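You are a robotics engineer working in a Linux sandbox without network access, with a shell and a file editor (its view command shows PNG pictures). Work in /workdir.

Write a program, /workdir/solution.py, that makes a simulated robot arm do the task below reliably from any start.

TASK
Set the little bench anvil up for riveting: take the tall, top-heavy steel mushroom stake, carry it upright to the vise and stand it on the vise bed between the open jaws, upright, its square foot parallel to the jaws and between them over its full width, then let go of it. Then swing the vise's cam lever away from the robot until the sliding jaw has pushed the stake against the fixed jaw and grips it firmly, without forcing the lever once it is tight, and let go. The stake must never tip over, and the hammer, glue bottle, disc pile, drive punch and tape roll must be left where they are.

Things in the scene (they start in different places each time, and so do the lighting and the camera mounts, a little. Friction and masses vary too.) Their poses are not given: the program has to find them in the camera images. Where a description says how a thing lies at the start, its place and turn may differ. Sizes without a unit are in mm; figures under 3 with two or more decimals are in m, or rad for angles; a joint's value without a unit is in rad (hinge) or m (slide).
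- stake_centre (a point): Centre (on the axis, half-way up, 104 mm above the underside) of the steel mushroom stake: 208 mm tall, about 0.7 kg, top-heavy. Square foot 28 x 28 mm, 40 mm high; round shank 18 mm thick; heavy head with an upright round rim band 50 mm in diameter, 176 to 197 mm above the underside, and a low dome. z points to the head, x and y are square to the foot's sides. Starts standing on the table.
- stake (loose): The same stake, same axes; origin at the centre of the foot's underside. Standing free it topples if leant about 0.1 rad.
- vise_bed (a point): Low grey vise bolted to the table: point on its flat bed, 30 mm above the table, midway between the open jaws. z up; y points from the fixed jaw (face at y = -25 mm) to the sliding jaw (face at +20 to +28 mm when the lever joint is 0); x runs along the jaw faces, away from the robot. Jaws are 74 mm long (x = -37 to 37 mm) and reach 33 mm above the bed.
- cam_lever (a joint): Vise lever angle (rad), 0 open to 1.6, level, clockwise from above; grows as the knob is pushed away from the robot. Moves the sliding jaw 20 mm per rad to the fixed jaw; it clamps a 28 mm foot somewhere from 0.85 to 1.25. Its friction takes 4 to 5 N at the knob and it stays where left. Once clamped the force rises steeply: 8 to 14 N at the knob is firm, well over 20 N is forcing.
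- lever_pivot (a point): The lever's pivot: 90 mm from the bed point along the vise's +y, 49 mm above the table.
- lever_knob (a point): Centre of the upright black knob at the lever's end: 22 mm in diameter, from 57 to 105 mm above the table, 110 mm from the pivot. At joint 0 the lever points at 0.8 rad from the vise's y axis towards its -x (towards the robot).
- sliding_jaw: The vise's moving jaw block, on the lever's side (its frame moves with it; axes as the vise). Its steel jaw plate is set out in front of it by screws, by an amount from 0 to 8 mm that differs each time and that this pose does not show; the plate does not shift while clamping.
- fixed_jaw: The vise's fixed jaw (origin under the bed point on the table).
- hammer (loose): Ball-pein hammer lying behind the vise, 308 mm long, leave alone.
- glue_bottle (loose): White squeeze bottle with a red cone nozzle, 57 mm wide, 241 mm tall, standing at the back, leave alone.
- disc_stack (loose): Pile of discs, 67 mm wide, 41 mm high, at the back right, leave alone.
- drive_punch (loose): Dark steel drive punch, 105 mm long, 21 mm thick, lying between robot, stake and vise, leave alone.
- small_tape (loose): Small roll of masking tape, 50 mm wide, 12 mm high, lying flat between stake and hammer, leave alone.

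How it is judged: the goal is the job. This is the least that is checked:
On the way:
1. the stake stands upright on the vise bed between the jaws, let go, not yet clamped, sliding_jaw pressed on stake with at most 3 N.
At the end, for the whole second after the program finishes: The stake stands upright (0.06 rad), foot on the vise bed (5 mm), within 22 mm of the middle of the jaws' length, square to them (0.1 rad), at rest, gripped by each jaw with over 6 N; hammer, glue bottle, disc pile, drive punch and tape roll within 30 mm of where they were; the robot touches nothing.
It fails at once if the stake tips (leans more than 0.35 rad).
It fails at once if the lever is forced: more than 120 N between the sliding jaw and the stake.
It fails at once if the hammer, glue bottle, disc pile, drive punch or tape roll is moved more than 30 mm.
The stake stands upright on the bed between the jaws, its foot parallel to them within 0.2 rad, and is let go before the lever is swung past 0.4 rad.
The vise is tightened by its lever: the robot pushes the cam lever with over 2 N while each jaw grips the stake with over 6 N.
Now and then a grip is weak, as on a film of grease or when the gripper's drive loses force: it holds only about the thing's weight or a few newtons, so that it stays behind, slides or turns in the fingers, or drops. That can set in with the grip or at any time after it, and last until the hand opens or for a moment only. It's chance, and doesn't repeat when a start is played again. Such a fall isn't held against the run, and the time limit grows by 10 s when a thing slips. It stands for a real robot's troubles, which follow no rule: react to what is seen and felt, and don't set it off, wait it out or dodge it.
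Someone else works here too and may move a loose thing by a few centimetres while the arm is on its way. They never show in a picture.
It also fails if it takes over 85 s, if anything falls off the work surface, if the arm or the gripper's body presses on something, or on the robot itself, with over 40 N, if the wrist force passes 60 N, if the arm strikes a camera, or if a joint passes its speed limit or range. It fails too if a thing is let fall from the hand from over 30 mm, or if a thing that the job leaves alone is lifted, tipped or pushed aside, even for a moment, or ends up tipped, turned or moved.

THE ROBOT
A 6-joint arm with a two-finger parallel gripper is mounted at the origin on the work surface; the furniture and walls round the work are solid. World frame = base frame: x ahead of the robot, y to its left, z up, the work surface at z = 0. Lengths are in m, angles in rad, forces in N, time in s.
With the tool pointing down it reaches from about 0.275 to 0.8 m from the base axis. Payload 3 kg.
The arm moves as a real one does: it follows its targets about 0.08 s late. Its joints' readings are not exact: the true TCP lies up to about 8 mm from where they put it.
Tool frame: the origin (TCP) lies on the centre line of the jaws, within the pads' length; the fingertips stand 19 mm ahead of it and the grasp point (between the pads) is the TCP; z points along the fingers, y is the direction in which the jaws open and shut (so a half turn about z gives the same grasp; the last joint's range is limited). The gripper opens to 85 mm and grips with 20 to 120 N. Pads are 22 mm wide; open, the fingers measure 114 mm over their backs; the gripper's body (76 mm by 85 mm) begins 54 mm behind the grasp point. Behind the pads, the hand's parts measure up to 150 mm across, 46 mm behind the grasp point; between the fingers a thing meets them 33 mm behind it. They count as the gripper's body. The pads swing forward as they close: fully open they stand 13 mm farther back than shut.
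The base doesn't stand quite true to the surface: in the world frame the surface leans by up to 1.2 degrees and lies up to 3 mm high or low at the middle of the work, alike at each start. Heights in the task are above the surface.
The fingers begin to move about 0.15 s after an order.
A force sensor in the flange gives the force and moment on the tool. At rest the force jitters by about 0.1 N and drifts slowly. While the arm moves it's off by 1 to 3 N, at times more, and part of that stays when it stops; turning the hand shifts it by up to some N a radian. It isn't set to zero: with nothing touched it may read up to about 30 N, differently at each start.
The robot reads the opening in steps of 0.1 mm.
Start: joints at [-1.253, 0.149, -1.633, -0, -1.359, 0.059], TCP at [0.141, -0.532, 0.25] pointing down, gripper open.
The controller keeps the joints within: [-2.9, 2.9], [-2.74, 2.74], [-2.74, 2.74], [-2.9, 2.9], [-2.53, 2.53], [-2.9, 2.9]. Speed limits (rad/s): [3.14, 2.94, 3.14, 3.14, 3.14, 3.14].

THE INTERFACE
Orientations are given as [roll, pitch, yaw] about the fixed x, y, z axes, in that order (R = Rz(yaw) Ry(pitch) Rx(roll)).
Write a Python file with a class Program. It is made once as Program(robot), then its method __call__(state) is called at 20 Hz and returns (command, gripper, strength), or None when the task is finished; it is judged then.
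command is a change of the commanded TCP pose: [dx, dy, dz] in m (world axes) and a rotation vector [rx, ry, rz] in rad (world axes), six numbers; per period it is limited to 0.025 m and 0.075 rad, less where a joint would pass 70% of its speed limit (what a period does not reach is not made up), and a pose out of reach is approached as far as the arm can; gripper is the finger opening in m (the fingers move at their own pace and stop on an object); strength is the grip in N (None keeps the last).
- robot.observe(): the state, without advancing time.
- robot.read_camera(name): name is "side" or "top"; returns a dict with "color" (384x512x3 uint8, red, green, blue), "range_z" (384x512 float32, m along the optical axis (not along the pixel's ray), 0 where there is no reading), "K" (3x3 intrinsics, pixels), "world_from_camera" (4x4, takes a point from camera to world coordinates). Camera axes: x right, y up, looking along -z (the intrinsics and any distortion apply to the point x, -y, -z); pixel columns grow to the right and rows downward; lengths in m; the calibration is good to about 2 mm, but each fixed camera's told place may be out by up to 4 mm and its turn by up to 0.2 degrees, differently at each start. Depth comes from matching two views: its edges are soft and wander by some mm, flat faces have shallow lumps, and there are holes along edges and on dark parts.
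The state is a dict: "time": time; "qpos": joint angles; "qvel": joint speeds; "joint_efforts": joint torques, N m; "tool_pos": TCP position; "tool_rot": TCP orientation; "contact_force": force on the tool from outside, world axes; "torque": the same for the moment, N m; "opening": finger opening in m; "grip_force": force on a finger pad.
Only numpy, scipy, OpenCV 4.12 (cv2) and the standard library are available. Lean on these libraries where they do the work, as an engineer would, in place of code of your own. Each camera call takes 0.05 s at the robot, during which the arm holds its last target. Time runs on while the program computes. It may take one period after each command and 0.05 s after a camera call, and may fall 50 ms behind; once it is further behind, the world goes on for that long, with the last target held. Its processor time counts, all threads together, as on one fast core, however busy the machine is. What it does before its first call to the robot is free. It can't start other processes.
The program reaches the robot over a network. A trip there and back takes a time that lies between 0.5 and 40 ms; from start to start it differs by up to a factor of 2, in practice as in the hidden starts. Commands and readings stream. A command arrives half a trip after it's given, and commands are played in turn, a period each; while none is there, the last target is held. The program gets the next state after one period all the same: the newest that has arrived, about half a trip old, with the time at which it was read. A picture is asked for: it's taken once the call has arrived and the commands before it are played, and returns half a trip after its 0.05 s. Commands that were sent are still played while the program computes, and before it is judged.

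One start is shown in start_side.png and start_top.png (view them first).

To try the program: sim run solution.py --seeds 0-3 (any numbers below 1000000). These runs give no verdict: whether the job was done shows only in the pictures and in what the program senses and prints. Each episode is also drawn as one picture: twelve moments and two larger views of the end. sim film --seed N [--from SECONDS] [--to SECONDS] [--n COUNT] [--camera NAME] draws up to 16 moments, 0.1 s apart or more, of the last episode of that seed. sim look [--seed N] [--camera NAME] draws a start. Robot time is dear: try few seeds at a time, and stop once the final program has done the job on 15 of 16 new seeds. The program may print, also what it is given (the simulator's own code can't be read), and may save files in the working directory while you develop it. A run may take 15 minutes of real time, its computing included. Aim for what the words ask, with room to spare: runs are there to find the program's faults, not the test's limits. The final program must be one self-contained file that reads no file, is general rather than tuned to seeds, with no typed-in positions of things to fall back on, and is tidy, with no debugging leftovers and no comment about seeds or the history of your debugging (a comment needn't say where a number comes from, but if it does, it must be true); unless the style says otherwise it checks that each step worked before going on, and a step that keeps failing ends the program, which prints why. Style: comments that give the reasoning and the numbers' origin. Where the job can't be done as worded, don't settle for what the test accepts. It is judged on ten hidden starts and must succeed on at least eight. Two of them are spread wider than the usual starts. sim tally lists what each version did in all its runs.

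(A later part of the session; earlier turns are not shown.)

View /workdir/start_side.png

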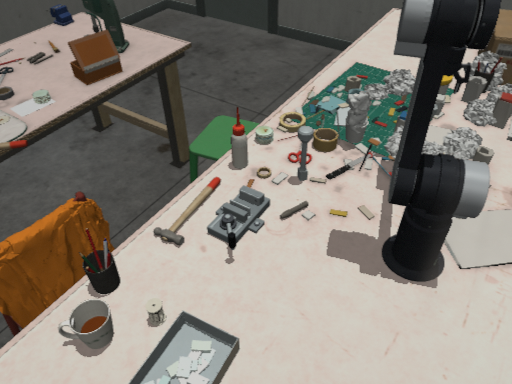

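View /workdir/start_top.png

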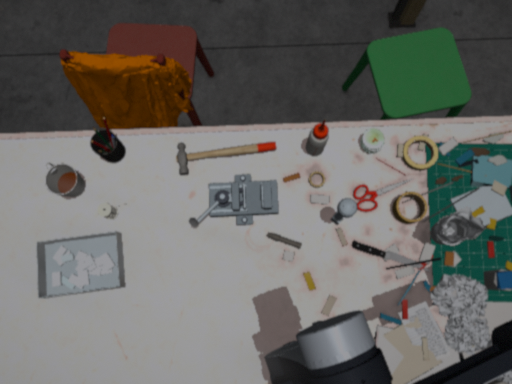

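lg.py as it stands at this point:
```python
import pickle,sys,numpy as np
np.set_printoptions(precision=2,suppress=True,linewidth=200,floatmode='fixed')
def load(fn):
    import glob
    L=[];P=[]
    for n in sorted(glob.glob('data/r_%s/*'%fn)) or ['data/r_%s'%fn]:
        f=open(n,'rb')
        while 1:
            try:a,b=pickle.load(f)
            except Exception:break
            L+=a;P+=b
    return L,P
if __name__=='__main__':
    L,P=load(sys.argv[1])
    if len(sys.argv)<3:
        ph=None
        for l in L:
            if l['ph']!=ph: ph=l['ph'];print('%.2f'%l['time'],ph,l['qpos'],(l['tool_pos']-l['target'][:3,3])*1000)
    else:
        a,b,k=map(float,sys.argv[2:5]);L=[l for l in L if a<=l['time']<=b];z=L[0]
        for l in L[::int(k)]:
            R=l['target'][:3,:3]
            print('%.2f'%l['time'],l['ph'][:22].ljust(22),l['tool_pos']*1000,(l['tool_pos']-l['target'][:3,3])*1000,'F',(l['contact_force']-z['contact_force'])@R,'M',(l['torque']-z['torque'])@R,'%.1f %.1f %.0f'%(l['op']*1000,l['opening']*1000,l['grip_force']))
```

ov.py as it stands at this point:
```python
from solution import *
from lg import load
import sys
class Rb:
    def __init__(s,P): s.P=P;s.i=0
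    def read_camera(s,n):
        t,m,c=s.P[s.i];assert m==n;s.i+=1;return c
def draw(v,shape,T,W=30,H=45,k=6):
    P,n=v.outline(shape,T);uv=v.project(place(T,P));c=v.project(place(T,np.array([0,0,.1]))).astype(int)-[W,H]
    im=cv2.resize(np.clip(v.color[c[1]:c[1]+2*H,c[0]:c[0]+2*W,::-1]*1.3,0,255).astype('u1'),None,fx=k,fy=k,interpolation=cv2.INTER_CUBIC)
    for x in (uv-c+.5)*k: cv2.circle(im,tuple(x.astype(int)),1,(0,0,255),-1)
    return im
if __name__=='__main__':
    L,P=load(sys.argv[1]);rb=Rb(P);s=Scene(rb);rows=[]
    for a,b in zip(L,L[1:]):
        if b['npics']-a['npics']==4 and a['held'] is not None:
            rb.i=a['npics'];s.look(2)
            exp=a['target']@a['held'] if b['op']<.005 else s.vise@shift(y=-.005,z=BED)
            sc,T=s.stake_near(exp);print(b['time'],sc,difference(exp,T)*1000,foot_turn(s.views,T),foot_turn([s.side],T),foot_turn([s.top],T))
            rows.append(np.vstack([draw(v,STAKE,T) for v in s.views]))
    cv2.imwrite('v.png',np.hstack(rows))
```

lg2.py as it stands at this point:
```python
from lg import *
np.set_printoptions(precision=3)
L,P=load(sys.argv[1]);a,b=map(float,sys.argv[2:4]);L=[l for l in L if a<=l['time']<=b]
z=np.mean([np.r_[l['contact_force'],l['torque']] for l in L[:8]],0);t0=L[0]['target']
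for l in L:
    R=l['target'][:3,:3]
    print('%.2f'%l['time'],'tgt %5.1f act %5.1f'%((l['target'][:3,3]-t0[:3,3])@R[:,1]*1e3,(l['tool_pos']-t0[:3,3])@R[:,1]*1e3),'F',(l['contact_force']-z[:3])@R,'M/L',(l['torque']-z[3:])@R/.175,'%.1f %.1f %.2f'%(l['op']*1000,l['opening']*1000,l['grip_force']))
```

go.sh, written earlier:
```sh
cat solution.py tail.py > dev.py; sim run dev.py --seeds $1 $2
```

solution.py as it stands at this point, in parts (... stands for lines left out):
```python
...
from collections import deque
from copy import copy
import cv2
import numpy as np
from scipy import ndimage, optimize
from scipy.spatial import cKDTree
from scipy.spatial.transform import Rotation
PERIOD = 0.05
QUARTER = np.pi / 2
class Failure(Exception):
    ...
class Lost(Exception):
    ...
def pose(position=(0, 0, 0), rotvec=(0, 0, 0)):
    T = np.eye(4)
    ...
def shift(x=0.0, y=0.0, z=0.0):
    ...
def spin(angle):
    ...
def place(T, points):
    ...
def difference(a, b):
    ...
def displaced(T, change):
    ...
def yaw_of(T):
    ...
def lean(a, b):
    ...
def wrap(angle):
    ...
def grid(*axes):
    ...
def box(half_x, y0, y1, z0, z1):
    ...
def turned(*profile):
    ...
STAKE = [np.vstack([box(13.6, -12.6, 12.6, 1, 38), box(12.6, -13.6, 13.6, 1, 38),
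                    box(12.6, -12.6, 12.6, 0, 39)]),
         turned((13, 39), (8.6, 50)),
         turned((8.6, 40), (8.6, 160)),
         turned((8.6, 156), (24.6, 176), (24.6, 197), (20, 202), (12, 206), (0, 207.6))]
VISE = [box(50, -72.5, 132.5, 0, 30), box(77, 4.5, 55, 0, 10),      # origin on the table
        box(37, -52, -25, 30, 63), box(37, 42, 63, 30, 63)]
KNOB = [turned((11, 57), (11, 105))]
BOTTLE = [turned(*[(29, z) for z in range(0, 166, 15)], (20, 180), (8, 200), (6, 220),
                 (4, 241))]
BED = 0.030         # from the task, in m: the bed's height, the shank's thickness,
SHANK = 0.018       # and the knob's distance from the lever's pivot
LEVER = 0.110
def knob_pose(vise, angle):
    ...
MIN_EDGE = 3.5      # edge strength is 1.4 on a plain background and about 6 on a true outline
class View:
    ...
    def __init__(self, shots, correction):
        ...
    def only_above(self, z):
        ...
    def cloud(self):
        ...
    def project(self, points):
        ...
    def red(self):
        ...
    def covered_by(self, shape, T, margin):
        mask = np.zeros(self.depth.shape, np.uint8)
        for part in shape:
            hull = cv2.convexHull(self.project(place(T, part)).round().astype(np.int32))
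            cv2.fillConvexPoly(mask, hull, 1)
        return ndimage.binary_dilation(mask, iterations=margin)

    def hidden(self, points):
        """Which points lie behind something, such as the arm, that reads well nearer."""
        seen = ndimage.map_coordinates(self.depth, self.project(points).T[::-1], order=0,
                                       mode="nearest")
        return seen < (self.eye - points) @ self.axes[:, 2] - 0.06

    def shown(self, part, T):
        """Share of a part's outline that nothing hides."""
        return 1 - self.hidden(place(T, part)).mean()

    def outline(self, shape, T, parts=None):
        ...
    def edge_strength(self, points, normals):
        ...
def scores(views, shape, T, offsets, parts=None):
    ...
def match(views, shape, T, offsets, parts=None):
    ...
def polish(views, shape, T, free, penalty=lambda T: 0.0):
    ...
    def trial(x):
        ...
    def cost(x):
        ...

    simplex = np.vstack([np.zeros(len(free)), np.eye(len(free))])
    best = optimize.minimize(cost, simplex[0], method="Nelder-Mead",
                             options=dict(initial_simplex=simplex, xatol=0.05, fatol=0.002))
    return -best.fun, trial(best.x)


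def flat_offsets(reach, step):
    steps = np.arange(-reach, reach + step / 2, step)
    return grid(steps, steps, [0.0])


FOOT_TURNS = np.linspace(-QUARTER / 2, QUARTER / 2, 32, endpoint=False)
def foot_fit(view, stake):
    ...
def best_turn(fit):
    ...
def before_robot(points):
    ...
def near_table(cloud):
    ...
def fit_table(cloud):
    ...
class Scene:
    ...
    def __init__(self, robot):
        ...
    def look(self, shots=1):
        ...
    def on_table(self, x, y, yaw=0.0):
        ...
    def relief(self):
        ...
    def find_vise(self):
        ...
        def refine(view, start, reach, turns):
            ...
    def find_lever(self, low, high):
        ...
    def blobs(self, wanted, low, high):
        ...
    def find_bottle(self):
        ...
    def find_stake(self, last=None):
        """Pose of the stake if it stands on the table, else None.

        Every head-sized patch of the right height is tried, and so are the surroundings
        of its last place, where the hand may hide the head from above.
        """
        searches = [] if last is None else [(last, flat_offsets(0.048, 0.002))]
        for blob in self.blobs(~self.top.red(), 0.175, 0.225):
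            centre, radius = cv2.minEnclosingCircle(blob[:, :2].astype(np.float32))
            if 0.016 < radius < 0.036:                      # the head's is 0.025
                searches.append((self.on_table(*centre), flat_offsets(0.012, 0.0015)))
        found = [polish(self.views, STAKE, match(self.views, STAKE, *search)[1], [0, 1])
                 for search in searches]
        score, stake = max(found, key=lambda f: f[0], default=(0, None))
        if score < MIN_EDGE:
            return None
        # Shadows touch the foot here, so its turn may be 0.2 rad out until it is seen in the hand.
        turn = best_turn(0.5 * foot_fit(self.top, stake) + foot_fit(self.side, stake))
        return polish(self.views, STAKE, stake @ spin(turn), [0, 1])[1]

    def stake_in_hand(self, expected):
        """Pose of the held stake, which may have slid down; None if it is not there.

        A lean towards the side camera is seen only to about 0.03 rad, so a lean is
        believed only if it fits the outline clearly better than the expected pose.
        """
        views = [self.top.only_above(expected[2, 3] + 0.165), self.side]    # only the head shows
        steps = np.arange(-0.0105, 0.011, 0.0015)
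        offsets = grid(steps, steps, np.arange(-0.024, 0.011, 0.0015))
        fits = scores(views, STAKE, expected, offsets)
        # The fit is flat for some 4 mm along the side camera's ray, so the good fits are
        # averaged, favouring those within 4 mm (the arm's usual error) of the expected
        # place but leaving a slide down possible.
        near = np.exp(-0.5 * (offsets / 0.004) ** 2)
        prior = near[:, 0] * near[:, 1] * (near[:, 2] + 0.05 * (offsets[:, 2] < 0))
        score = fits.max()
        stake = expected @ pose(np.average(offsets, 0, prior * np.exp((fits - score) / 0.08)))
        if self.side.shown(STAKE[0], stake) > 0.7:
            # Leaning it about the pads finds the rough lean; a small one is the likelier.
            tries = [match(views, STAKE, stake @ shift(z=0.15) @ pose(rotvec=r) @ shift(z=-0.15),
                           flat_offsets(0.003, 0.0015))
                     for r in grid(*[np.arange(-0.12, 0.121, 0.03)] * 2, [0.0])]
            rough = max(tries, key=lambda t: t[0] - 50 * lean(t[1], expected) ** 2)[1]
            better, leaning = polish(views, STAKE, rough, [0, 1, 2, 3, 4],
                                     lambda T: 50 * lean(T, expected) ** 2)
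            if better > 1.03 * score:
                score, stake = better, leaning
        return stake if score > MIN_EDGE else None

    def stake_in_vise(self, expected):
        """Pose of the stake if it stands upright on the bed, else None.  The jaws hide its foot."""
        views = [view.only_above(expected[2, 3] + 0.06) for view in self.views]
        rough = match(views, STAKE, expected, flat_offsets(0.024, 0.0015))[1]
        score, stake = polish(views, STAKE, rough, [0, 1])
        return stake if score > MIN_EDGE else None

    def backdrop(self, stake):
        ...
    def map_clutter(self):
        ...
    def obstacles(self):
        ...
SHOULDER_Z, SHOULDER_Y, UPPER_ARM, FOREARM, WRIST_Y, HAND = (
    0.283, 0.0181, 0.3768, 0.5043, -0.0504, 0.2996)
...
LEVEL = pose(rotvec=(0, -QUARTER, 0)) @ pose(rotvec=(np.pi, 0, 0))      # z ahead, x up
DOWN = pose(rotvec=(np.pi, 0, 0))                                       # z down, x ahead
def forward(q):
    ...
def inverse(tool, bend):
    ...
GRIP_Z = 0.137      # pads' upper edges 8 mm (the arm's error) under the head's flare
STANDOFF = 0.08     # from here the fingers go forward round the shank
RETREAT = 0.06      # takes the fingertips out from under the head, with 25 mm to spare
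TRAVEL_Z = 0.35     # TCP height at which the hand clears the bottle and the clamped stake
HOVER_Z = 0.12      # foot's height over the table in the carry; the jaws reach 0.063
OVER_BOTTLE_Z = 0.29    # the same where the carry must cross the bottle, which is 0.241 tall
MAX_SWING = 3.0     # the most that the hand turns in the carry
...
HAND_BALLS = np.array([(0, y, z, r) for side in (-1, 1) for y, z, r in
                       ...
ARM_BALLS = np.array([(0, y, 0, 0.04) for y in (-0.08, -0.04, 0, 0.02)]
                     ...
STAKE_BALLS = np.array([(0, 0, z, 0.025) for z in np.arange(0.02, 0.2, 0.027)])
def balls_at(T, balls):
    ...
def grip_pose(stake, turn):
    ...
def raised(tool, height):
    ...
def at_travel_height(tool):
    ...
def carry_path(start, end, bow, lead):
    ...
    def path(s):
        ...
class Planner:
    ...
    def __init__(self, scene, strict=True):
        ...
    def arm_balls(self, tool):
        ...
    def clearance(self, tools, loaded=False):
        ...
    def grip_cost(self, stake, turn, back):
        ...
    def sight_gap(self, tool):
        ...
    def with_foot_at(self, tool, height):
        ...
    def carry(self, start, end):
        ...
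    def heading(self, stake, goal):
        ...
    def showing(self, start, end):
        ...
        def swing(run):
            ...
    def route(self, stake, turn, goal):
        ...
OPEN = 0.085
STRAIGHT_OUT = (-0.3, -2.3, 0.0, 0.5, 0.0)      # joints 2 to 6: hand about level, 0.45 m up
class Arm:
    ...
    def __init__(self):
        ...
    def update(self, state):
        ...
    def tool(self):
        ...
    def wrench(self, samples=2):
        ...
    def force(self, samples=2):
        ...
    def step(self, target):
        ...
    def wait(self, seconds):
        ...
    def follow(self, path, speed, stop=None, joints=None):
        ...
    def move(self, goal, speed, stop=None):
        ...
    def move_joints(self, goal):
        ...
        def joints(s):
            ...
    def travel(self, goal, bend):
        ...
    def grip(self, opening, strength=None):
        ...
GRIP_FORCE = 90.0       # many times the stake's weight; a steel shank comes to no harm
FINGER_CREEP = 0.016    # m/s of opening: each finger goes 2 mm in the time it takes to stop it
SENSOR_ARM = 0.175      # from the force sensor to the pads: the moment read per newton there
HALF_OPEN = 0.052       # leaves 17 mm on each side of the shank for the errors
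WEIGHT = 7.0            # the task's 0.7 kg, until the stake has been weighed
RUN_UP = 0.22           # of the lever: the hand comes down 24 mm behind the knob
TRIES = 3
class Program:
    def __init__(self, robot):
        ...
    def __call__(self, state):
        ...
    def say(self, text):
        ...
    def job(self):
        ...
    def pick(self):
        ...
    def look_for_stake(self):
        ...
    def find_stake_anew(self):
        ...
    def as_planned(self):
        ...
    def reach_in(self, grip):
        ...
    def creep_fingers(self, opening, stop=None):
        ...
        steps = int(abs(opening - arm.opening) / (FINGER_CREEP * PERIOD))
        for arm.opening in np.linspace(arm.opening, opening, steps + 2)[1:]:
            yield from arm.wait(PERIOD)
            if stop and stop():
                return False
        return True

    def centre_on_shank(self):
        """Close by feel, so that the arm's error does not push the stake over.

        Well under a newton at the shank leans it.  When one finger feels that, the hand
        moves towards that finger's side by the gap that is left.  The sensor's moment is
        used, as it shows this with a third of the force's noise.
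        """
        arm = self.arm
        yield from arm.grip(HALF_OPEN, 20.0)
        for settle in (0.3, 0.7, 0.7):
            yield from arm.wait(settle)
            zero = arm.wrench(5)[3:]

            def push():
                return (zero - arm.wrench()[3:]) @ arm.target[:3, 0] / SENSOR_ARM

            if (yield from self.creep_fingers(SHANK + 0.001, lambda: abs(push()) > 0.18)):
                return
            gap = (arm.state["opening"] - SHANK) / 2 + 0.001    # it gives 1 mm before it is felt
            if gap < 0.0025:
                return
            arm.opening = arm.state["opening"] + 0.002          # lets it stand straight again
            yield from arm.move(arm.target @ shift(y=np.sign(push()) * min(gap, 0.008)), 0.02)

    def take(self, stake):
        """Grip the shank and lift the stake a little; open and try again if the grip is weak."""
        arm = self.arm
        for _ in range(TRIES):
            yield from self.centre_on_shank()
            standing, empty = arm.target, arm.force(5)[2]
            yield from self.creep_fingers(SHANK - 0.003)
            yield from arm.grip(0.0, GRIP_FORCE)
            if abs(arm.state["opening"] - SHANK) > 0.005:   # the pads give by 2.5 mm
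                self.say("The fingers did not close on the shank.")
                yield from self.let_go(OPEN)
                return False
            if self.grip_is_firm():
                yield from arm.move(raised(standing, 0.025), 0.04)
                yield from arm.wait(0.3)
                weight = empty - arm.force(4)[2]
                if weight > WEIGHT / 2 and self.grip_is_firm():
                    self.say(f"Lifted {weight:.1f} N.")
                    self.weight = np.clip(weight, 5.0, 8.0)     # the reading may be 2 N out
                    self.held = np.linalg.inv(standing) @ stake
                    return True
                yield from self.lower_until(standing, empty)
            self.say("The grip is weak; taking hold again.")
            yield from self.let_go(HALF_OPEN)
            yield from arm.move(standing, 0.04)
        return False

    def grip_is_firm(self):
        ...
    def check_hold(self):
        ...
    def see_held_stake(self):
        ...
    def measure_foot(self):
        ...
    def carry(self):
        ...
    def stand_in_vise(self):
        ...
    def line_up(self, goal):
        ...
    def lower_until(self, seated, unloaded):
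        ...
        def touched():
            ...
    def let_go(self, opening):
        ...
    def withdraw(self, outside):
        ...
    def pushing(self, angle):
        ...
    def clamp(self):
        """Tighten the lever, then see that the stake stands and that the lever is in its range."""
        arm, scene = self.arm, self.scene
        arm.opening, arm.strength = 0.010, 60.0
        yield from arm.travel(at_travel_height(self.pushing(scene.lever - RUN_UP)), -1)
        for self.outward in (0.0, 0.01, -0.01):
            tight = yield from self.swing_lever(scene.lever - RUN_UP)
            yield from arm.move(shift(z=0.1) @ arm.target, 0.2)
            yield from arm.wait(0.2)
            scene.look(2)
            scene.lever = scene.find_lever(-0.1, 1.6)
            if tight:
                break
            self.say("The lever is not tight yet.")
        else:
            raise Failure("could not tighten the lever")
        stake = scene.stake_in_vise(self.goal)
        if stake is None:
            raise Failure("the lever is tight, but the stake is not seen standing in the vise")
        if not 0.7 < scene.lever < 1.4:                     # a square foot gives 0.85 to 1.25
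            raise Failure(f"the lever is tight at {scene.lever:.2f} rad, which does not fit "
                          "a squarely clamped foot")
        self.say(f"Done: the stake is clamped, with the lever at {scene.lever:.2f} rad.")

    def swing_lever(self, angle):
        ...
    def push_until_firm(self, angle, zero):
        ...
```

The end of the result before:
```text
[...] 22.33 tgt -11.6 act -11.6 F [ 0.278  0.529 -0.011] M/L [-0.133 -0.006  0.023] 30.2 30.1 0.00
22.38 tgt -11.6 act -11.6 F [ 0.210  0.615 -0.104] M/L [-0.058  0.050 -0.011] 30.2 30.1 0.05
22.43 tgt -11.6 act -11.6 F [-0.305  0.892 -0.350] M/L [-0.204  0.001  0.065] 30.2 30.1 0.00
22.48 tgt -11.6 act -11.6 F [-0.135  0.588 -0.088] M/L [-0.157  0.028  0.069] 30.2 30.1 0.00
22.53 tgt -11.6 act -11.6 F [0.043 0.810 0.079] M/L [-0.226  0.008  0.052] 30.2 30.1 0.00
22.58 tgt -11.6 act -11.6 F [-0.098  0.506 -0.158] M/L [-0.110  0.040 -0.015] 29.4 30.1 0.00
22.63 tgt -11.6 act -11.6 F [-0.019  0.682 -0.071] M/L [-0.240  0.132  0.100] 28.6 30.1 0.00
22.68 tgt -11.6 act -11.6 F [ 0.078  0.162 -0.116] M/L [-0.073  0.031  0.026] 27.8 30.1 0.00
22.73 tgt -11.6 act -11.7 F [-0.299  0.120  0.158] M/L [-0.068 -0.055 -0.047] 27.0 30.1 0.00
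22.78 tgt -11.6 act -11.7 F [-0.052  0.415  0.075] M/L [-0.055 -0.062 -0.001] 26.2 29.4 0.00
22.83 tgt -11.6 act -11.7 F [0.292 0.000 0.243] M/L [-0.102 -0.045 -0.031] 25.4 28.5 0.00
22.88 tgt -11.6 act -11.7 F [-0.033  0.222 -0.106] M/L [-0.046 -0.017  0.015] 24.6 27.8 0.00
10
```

```bash
cd /workdir && cat > lg3.py <<'E'
from lg import *
import glob
for d in sorted(glob.glob('data/r_*')):
    L,P=load(d[7:])
    C=[l for l in L if 'centre_on' in l['ph']]
    free=[l['grip_force'] for l in L if l['opening']>0.045]
    if not C: continue
    k=[i for i,l in enumerate(C) if l['op']<0.0515][0]
    R=C[0]['target'][:3,0];z=np.mean([l['torque'] for l in C[k-5:k]],0)
    C=C[k:];m=np.array([(l['torque']-z)@R/.175 for l in C]);g=np.array([l['grip_force'] for l in C]);o=np.array([l['opening'] for l in C])*1e3
    t=np.where((abs(m)>.2)|(g>.01))[0]
    print(d,'free max',max(free))
    if len(t):
        t=t[0];print('  o',o[t-2:t+12].round(1));print('  m',m[t-2:t+12].round(2));print('  g',g[t-2:t+12].round(2))
E
python3 lg3.py
```

```text
data/r_26046579 free max 0.0
data/r_26130898 free max 0.0
  o [28.40 27.70 26.90 26.10 25.30 24.50 23.70 23.00 22.10]
  m [ 0.00 -0.01  0.10 -0.12  0.06 -0.06 -0.04 -0.06 -0.09]
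  g [0.00 0.00 0.04 0.00 0.07 0.00 0.00 0.00 0.00]
data/r_26390656 free max 0.0
data/r_26461529 free max 0.0
  o [29.30 28.40 27.70 26.90 26.10 25.30 24.50 28.50 28.90 28.90 28.90 28.90 28.90 28.90]
  m [-0.02 -0.08 -0.15 -0.24 -0.07 -0.27 -0.30 -0.30 -1.64 -0.34 -0.33 -0.25 -0.35 -1.79]
  g [0.00 0.00 0.05 0.00 0.07 0.00 0.00 0.00 0.83 0.00 0.00 0.00 0.00 0.65]
data/r_26461600 free max 0.0
  o [28.40 27.70 26.90 26.10 25.30 24.50 23.70 23.00 22.10]
  m [-0.05 -0.02  0.08 -0.02  0.09 -0.09  0.02 -0.05 -0.08]
  g [0.00 0.00 0.04 0.00 0.07 0.00 0.00 0.00 0.00]
data/r_26468254 free max 0.0
  o [27.70 26.90 26.10 25.30 24.50 23.70 23.00 22.10 26.20 26.40 26.40 26.40 26.40 26.40]
  m [ 0.04  0.06 -0.04  0.08  0.33  0.10  0.21  0.22  0.12 -3.28 -0.13  0.05  0.09 -0.12]
  g [0.00 0.00 0.05 0.00 0.00 0.00 0.00 0.00 0.00 1.85 0.00 0.00 0.00 0.00]
data/r_26595892 free max 0.0
data/r_26711061 free max 0.0
  o [29.30 28.40 27.70 26.90 26.10 25.30 24.50 23.70 23.00 22.10 26.20 26.40 26.40 26.40]
  m [-0.07 -0.08 -0.21 -0.15 -0.04 -0.27 -0.34 -0.01 -0.19 -0.09 -0.25 -2.76 -0.44 -0.26]
  g [0.00 0.00 0.05 0.00 0.06 0.00 0.00 0.00 0.00 0.00 0.00 1.64 0.00 0.00]
data/r_26713576 free max 0.0
data/r_27204363 free max 0.0
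  o [30.80 30.00 29.30 28.40 27.70 26.90 26.10 25.30 24.50 28.50 28.90 28.90 28.90 28.90]
  m [ 0.03 -0.00 -0.05  0.04  0.22  0.15  0.07  0.08  0.09 -0.00 -0.91  0.05 -0.09 -0.65]
  g [0.00 0.00 0.04 0.00 0.00 0.00 0.00 0.00 0.00 0.00 0.15 0.00 0.04 0.28]
```

```bash
cd /workdir && cat > sc.py <<'E'
from ov import *
import glob
for d in sorted(glob.glob('data/r_*')):
    try:
        L,P=load(d[7:]);rb=Rb(P);s=Scene(rb)
    except Exception as e: print(d,e);continue
    f=lambda T: round(float(scores(s.views,STAKE,T,np.zeros((1,3)))[0]),1)
    out=[f(s.stake)];last=s.stake
    for a,b in zip(L,L[1:]):
        if b['npics']-a['npics']>=2 and a['held'] is None and b['held'] is None:
          for i in range(a['npics'],b['npics'],2):
            rb.i=i;s.look();T=s.find_stake(last);out.append(None if T is None else f(T))
            if T is not None:last=T
    # stake absent: last pictures
    rb.i=len(P)-4
    try:
        s.look(2);T=s.find_stake(last);out.append(('absent',None if T is None else f(T)))
    except AssertionError: pass
    print(d,out)
E
python3 sc.py
```

```text
data/r_26046579 [7.0, 7.2, 6.9, 7.2, 7.1, 7.0, 6.9, 6.7, ('absent', 5.8)]
data/r_26130898 [7.2, 7.6, 6.8, 6.2, 6.3, ('absent', 6.5)]
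data/r_26390656 [7.0, 7.2, 6.9, 7.2, 7.1, 7.0, 7.0, 6.7, ('absent', 4.4)]
data/r_26461529 [7.6, 7.7, 7.7, 7.7, 7.4, ('absent', 5.8)]
data/r_26461600 [7.2, 7.6, 6.9, 6.5, 6.2, ('absent', 5.3)]
data/r_26468254 [7.7, 7.9, 7.9, 7.9, 7.5, ('absent', 5.7)]
data/r_26595892 [7.7, 7.8, 7.6, 7.6, 7.4, 7.6, 7.3, 6.8, ('absent', 5.7)]
data/r_26711061 [7.6, 7.7, 7.7, 7.7, 7.4, ('absent', 5.8)]
data/r_26713576 [7.2, 7.3, 7.2, 7.3, 7.0, ('absent', 5.0)]
data/r_27204363 [8.2, 8.3, 8.4, 8.2, 8.4, 8.4, 8.4, 8.1, 4.3, 4.9, 5.0]
```

```bash
cd /workdir && python3 - <<'E'
s=open('solution.py').read()
def rep(a,b):
    global s
    assert s.count(a)==1,(a,s.count(a))
    s=s.replace(a,b)
rep('''    def hidden(self, points):
        """Which points lie behind something, such as the arm, that reads well nearer."""
        seen = ndimage.map_coordinates(self.depth, self.project(points).T[::-1], order=0,
                                       mode="nearest")
        return seen < (self.eye - points) @ self.axes[:, 2] - 0.06
''','''    def beyond(self, points):
        """How much farther than each point the depth reads there; NaN in a hole."""
        seen = ndimage.map_coordinates(self.depth, self.project(points).T[::-1], order=0,
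                                       mode="nearest")
        return seen - (self.eye - points) @ self.axes[:, 2]

    def hidden(self, points):
        """Which points lie behind something, such as the arm, that reads well nearer."""
        return self.beyond(points) < -0.06
''')
rep('''def flat_offsets(reach, step):''','''def is_stake(views, score, stake):
    """Clutter can fit the outline too, but then a camera sees right through the supposed head."""
    head = place(stake, turned((8, 190)))
    return score > MIN_EDGE and all((view.beyond(head) > 0.06).mean() < 0.7 for view in views)


def flat_offsets(reach, step):''')
rep('''        score, stake = max(found, key=lambda f: f[0], default=(0, None))
        if score < MIN_EDGE:
            return None
''','''        found = [fit for fit in found if is_stake(self.views, *fit)]
        if not found:
            return None
        stake = max(found, key=lambda fit: fit[0])[1]
''')
assert s.count("return stake if score > MIN_EDGE else None")==2
s=s.replace("return stake if score > MIN_EDGE else None","return stake if is_stake(views, score, stake) else None")
a=s.index("    def centre_on_shank");b=s.index("    def take(self")
s=s[:a]+'''    def centre_on_shank(self):
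        """Close by feel, so that the arm's error does not push the stake over.

        Well under a newton at the shank leans it.  When one finger feels it, the hand
        moves towards that finger's side by the gap that is left.  The side is read from
        the sensor's moment, which has a third of the force's noise, and only once all is
        at rest: a moving finger bounces the stake, and the reading may then have either sign.
        """
        arm = self.arm
        yield from arm.grip(HALF_OPEN, 20.0)
        yield from arm.wait(0.3)
        zero = arm.wrench(5)[3:]

        def push(samples):
            return (zero - arm.wrench(samples)[3:]) @ arm.target[:3, 0] / SENSOR_ARM

        def touched():
            return arm.state["grip_force"] > 0.02 or abs(push(2)) > 0.2

        for _ in range(TRIES):
            if (yield from self.creep_fingers(SHANK + 0.001, touched)):
                return
            gap = (arm.state["opening"] - SHANK) / 2
            yield from arm.wait(0.9)
            if abs(push(6)) > 0.3:                          # the leaning stake presses with 0.6 N
                yield from arm.move(arm.target @ shift(y=np.sign(push(6)) * gap), 0.02)
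                return

'''+s[b:]
rep('''        if not 0.7 < scene.lever < 1.4:                     # a square foot gives 0.85 to 1.25''','''        if not 0.7 < scene.lever < 1.4:                     # a square foot gives 0.85 to 1.25''')
open('solution.py','w').write(s)
E
awk 'length>100{print FNR": "$0}' solution.py
cat > sc2.py <<'E'
from ov import *
import glob,pickle
np.set_printoptions(precision=2)
def thru(s,T): 
    h=place(T,turned((8,190)));return [(round(float((v.beyond(h)>.06).mean()),2)) for v in s.views]
for d in sorted(glob.glob('data/r_*')):
    L,P=load(d[7:]);rb=Rb(P);s=Scene(rb)
    out=[thru(s,s.stake)];last=s.stake;inh=[];vis=[]
    for a,b in zip(L,L[1:]):
        n=b['npics']-a['npics']
        if n>=2 and a['held'] is None and b['held'] is None:
          for i in range(a['npics'],b['npics'],2):
            rb.i=i;s.look();T=s.find_stake(last);out.append(None if T is None else max(thru(s,T)))
            if T is not None:last=T
        elif n==4 and a['held'] is not None:
            rb.i=a['npics'];s.look(2)
            if a['op']<.005: inh.append(max(thru(s,a['target']@b['held'])))
            else:
                T=s.stake_in_vise(s.vise@shift(y=-.004,z=BED));vis.append(None if T is None else max(thru(s,T)))
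    rb.i=len(P)-4;s.look(2) if P[-3][1]=='top' else None
    ab=s.find_stake(last) is None
    rb.i=0;s.look(3)
    print(d,out,inh,vis,'absent ok',ab,'empty vise ok',s.stake_in_vise(s.vise@shift(y=-.004,z=BED)) is None)
E
python3 sc2.py
```

```text
1136:         """Lower until the vertical force is back near its unloaded reading; False if it never is."""
data/r_26046579 [[0.0, 0.0], 0.0, 0.0, 0.0, 0.0, 0.0, 0.0, 0.0] [0.0, 0.0, 0.0, 0.0] [0.0, 0.0] absent ok False empty vise ok True
data/r_26130898 [[0.0, 0.0], 0.0, 0.0, 0.0, 0.0] [0.0, 0.0, 0.0] [0.0, 0.0, 0.0, 0.0] absent ok True empty vise ok True
data/r_26390656 [[0.0, 0.0], 0.0, 0.0, 0.0, 0.0, 0.0, 0.0, 0.0] [0.0, 0.0, 0.0, 0.0, 0.0, 0.0] [] absent ok True empty vise ok True
data/r_26461529 [[0.0, 0.0], 0.0, 0.0, 0.0, 0.0] [0.0, 0.0, 0.0, 0.0] [0.0, 0.0] absent ok False empty vise ok True
data/r_26461600 [[0.0, 0.0], 0.0, 0.0, 0.0, 0.0] [0.0, 0.0, 0.0, 0.0, 0.0] [0.0, 0.0] absent ok False empty vise ok True
data/r_26468254 [[0.0, 0.0], 0.0, 0.0, 0.0, 0.0] [0.0, 0.0, 0.0, 0.0] [0.0, 0.0] absent ok False empty vise ok True
data/r_26595892 [[0.0, 0.0], 0.0, 0.0, 0.0, 0.0, 0.0, 0.0, 0.0] [0.0, 0.0, 0.0, 0.0, 0.0, 0.0, 0.0, 0.0] [0.0, 0.0] absent ok False empty vise ok True
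data/r_26711061 [[0.0, 0.0], 0.0, 0.0, 0.0, 0.0] [0.0, 0.0, 0.0, 0.0] [0.0, 0.0] absent ok False empty vise ok True
data/r_26713576 [[0.0, 0.0], 0.0, 0.0, 0.0, 0.0] [0.0, 0.0, 0.0, 0.0, 0.0, 0.0] [0.0, 0.0] absent ok False empty vise ok True
data/r_27204363 [[0.0, 0.0], 0.0, 0.0, 0.0, 0.0, 0.0, 0.0, 0.0, None, None, None] [] [] absent ok True empty vise ok True
```

```bash
cd /workdir && sed -i 's/"""Lower until the vertical force is back near its unloaded reading; False if it never is."""/"""Lower until the vertical force is back near its unloaded reading; False if it is not."""/' solution.py && sh go.sh 103 | tee o.txt; id=$(grep -o 'r_[0-9]*' o.txt | cut -c3-); python3 lg2.py $id 17.7 23.5 | sed -n '36,$p'; cat inj3.py
```

```text
seed 103: ran (70.3 s, 4.94 s of it while the program computed)
  peaks (forces smoothed over 0.04 s; joint_speed as a share of its limit): {'wrist_N': 21.15, 'joint_speed': 0.47}; upsets: ['stake was moved 18 mm at 7.4 s']
  printed:
    data/r_27457791/
      8.1 s  The stake is not where it was.
     23.6 s  Lifted 6.3 N.
     31.1 s  The stake has shifted in the fingers.
     48.0 s  Standing at -1, -1 mm from the bed's middle.
     67.8 s  Pushed the knob with 13.5 N.
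     68.8 s  Done: the stake is clamped, with the lever at 0.95 rad.
seed 103 drawn, picture: /workdir/pics/film_44_103.png
1 run
19.48 tgt   0.0 act   0.5 F [ 0.324 -0.006 -0.076] M/L [0.003 0.041 0.058] 30.0 33.2 0.00
19.52 tgt   0.0 act   0.5 F [-0.093 -0.068  0.109] M/L [ 0.026 -0.018 -0.008] 29.2 32.3 0.00
19.57 tgt   0.0 act   0.5 F [0.021 0.034 0.185] M/L [-0.042  0.035 -0.002] 28.4 31.6 0.00
19.62 tgt   0.0 act   0.5 F [-0.241 -0.086  0.327] M/L [-0.002  0.021  0.003] 27.6 30.8 0.00
19.68 tgt   0.0 act   0.5 F [ 0.095 -0.281  0.036] M/L [ 0.045 -0.006 -0.036] 26.9 30.0 0.00
19.73 tgt   0.0 act   0.5 F [-0.024 -0.228  0.102] M/L [-0.095  0.009 -0.020] 26.9 29.3 0.04
19.77 tgt   0.0 act   0.5 F [-0.131 -0.024  0.209] M/L [0.008 0.058 0.051] 26.9 28.4 0.00
19.82 tgt   0.0 act   0.5 F [ 0.134 -0.347  0.230] M/L [0.169 0.103 0.007] 26.9 27.7 0.00
19.88 tgt   0.0 act   0.5 F [ 0.128 -0.377 -0.189] M/L [ 0.123  0.103 -0.044] 26.9 26.9 0.00
19.93 tgt   0.0 act   0.5 F [ 0.022 -0.136  0.032] M/L [-0.098 -0.098 -0.007] 26.9 26.8 0.09
19.98 tgt   0.0 act   0.5 F [-0.167  0.533 -0.105] M/L [-0.528 -0.141  0.037] 26.9 26.8 0.24
20.02 tgt   0.0 act   0.5 F [-0.041  0.714  0.093] M/L [-0.645 -0.127  0.005] 26.9 26.8 0.31
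20.07 tgt   0.0 act   0.5 F [-0.071  0.628  0.124] M/L [-0.655 -0.139  0.050] 26.9 26.8 0.31
20.12 tgt   0.0 act   0.5 F [-0.071  0.374  0.148] M/L [-0.542 -0.147 -0.027] 26.9 26.8 0.26
20.18 tgt   0.0 act   0.5 F [-0.107  0.044  0.299] M/L [-0.377 -0.132  0.060] 26.9 26.8 0.22
20.23 tgt   0.0 act   0.5 F [-0.047  0.524  0.191] M/L [-0.389 -0.142  0.025] 26.9 26.8 0.20
20.27 tgt   0.0 act   0.5 F [-0.367  0.505  0.127] M/L [-0.433 -0.175  0.052] 26.9 26.8 0.20
20.32 tgt   0.0 act   0.5 F [-0.041  0.340  0.357] M/L [-0.416 -0.143  0.044] 26.9 26.8 0.22
20.38 tgt   0.0 act   0.5 F [-0.090  0.478  0.182] M/L [-0.488 -0.147  0.003] 26.9 26.8 0.23
20.43 tgt   0.0 act   0.5 F [-0.107  0.509  0.082] M/L [-0.455 -0.115  0.054] 26.9 26.8 0.23
20.48 tgt   0.0 act   0.5 F [-0.093  0.559  0.167] M/L [-0.446 -0.209  0.002] 26.9 26.8 0.23
20.52 tgt   0.0 act   0.5 F [-0.135  0.618  0.299] M/L [-0.437 -0.147  0.013] 26.9 26.8 0.23
20.57 tgt   0.0 act   0.5 F [-0.343  0.368  0.457] M/L [-0.451 -0.202  0.042] 26.9 26.8 0.22
20.62 tgt   0.1 act   0.5 F [-0.135  0.529  0.295] M/L [-0.442 -0.168  0.076] 26.9 26.8 0.22
20.68 tgt   0.4 act   0.5 F [-0.306  0.430  0.272] M/L [-0.456 -0.194  0.006] 26.9 26.8 0.22
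20.73 tgt   1.0 act   0.5 F [0.009 0.376 0.343] M/L [-0.473 -0.167  0.045] 26.9 26.8 0.22
20.77 tgt   1.6 act   0.5 F [-0.034  0.477  0.503] M/L [-0.512 -0.166  0.027] 26.9 26.8 0.23
20.82 tgt   2.4 act   0.5 F [-0.096  0.621  0.033] M/L [-0.574 -0.178  0.055] 26.9 26.8 0.25
20.88 tgt   3.2 act   0.1 F [-0.518  0.673  0.224] M/L [-0.421 -0.395  0.112] 26.9 26.8 0.19
20.93 tgt   4.0 act  -0.6 F [-0.011 -0.194  0.227] M/L [0.074 0.055 0.056] 26.9 26.8 0.00
20.98 tgt   4.7 act  -0.4 F [ 0.215 -0.098  0.643] M/L [ 0.082  0.106 -0.034] 26.9 26.8 0.01
21.02 tgt   5.2 act   0.7 F [0.546 0.167 0.054] M/L [-0.084  0.216 -0.032] 26.9 26.8 0.08
21.07 tgt   5.5 act   2.0 F [-0.239  0.299 -0.353] M/L [-0.201  0.058  0.026] 26.9 26.8 0.07
21.12 tgt   5.6 act   3.3 F [ 0.100 -0.071 -0.388] M/L [-0.001 -0.032  0.013] 26.9 26.8 0.00
21.18 tgt   5.6 act   4.3 F [-0.435 -0.386  0.585] M/L [ 0.106 -0.018 -0.018] 26.1 26.8 0.00
21.23 tgt   5.6 act   5.0 F [-0.294 -0.341  0.603] M/L [ 0.097 -0.102 -0.029] 25.3 26.8 0.00
21.27 tgt   5.6 act   5.3 F [ 0.023 -0.087  0.414] M/L [ 0.104 -0.038  0.031] 24.5 26.8 0.00
21.32 tgt   5.6 act   5.4 F [-0.551 -0.223  0.802] M/L [ 0.160 -0.096  0.089] 23.7 26.8 0.00
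21.38 tgt   5.6 act   5.5 F [-0.470  0.170  0.868] M/L [ 0.032 -0.146  0.089] 22.9 26.1 0.00
21.43 tgt   5.6 act   5.5 F [-0.463  0.095  0.560] M/L [ 0.043 -0.134  0.069] 22.1 25.3 0.00
21.48 tgt   5.6 act   5.6 F [-0.678  0.188  0.574] M/L [ 0.067 -0.135  0.153] 21.3 24.5 0.00
21.52 tgt   5.6 act   5.6 F [-0.752  0.075  0.181] M/L [ 0.073 -0.199  0.125] 20.5 23.7 0.00
21.57 tgt   5.6 act   5.7 F [-0.915 -0.115  0.354] M/L [ 0.024 -0.231  0.123] 19.7 22.9 0.00
21.62 tgt   5.6 act   5.7 F [-0.533  0.086  0.361] M/L [ 0.064 -0.195  0.098] 19.0 22.1 0.00
21.68 tgt   5.6 act   5.7 F [-0.721  0.109  0.407] M/L [ 0.055 -0.207  0.143] 18.2 21.4 0.00
21.73 tgt   5.6 act   5.7 F [-0.920  0.126  0.568] M/L [ 0.068 -0.205  0.126] 17.4 20.5 0.00
21.77 tgt   5.6 act   5.7 F [-0.786  0.270  0.388] M/L [-0.037 -0.206  0.134] 16.6 19.8 0.01
21.82 tgt   5.6 act   5.8 F [-0.930  0.212  0.312] M/L [-0.022 -0.175  0.134] 15.8 18.9 0.00
21.88 tgt   5.6 act   5.8 F [-1.008  1.273 -0.314] M/L [-0.728  0.022  0.220] 15.0 18.2 0.56
21.93 tgt   5.6 act   5.8 F [-0.836  0.515 -0.129] M/L [-0.093 -0.124  0.769] 0.0 17.6 9.28
21.98 tgt   5.6 act   5.7 F [-0.479 -0.485 -0.304] M/L [ 0.571 -0.042  0.914] 0.0 17.1 22.03
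22.02 tgt   5.6 act   5.7 F [-0.419 -0.917 -0.278] M/L [ 0.872 -0.061  1.045] 0.0 16.6 35.90
22.07 tgt   5.6 act   5.7 F [-0.307 -0.837 -0.076] M/L [1.147 0.046 1.161] 0.0 16.1 50.29
22.12 tgt   5.6 act   5.7 F [ 0.292 -0.401 -0.528] M/L [1.046 0.587 1.272] 0.0 14.9 87.77
22.18 tgt   5.6 act   5.7 F [ 0.129 -0.761 -0.362] M/L [1.200 0.303 1.252] 0.0 14.9 87.78
22.23 tgt   5.6 act   5.7 F [ 0.268 -0.780 -0.276] M/L [1.175 0.469 1.217] 0.0 14.9 87.79
22.27 tgt   5.6 act   5.7 F [ 0.378 -0.945 -0.164] M/L [1.141 0.448 1.216] 0.0 14.9 87.79
22.32 tgt   5.6 act   5.7 F [-0.131 -0.618 -0.614] M/L [1.126 0.433 1.200] 0.0 14.9 87.79
22.38 tgt   5.6 act   5.7 F [-0.906 -0.933 -0.395] M/L [ 1.110 -0.885  1.164] 0.0 14.9 87.78
22.43 tgt   5.6 act   5.8 F [-5.940  0.359  0.033] M/L [ 0.005 -5.972 -0.146] 0.0 14.9 87.76
22.48 tgt   5.6 act   6.0 F [-6.300  0.163 -0.055] M/L [-0.056 -6.140  0.107] 0.0 14.9 87.81
22.52 tgt   5.6 act   6.1 F [-5.811  0.053  0.342] M/L [-0.178 -5.931  0.212] 0.0 14.9 87.81
22.57 tgt   5.6 act   6.0 F [-6.091 -0.526  0.751] M/L [-0.023 -5.930  0.044] 0.0 14.9 87.80
22.62 tgt   5.6 act   5.7 F [-6.060  0.207  0.310] M/L [ 0.033 -5.987  0.096] 0.0 14.9 87.80
22.68 tgt   5.6 act   5.3 F [-6.108 -0.170 -0.003] M/L [ 0.027 -6.025 -0.001] 0.0 14.9 87.80
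22.73 tgt   5.6 act   5.0 F [-6.301 -0.042  0.110] M/L [ 0.014 -6.056  0.076] 0.0 14.9 87.80
22.77 tgt   5.6 act   4.7 F [-6.466 -0.156  0.148] M/L [ 0.107 -5.918  0.052] 0.0 14.9 87.80
22.82 tgt   5.6 act   4.5 F [-6.050 -0.362  0.084] M/L [ 0.223 -5.850  0.086] 0.0 14.9 87.80
22.88 tgt   5.6 act   4.7 F [-5.655 -0.208  0.243] M/L [ 0.131 -5.908  0.049] 0.0 14.9 87.80
22.93 tgt   5.6 act   5.1 F [-5.717  0.008 -0.178] M/L [-0.122 -5.890  0.037] 0.0 14.9 87.80
22.98 tgt   5.6 act   5.3 F [-5.840  0.240  0.001] M/L [-0.060 -5.830  0.045] 0.0 14.9 87.80
23.02 tgt   5.6 act   5.4 F [-6.049 -0.378  0.151] M/L [ 0.033 -5.919  0.104] 0.0 14.9 87.80
23.07 tgt   5.6 act   5.4 F [-6.482 -0.462 -0.063] M/L [ 0.102 -5.958  0.187] 0.0 14.9 87.80
23.12 tgt   5.6 act   5.5 F [-6.401 -0.036  0.011] M/L [ 0.046 -5.966  0.127] 0.0 14.9 87.80
23.18 tgt   5.6 act   5.6 F [-6.393 -0.278  0.120] M/L [ 0.018 -5.902  0.184] 0.0 14.9 87.80
23.23 tgt   5.6 act   5.6 F [-6.138 -0.432  0.018] M/L [ 0.128 -5.825  0.036] 0.0 14.9 87.80
23.27 tgt   5.6 act   5.6 F [-6.114 -0.136  0.053] M/L [ 0.063 -5.852  0.119] 0.0 14.9 87.80
23.32 tgt   5.6 act   5.7 F [-6.038 -0.127  0.252] M/L [ 0.048 -5.859  0.096] 0.0 14.9 87.80
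23.38 tgt   5.6 act   5.7 F [-6.472  0.268  0.114] M/L [-0.032 -6.052  0.067] 0.0 14.9 87.80
23.43 tgt   5.6 act   5.7 F [-6.167 -0.159  0.265] M/L [ 0.014 -5.957  0.053] 0.0 14.9 87.80
23.48 tgt   5.6 act   5.7 F [-6.427  0.076  0.131] M/L [ 0.002 -6.023  0.044] 0.0 14.9 87.80

_r=_P.reach_in
def _r2(self,grip):
    return (yield from _r(self,grip@shift(y=.008)))
_P.reach_in=_r2
_c=_P.carry
def _c2(self):
    self.goal=pose(.014*self.scene.vise[:3,1])@self.goal
    yield from _c(self)
_P.carry=_c2
```

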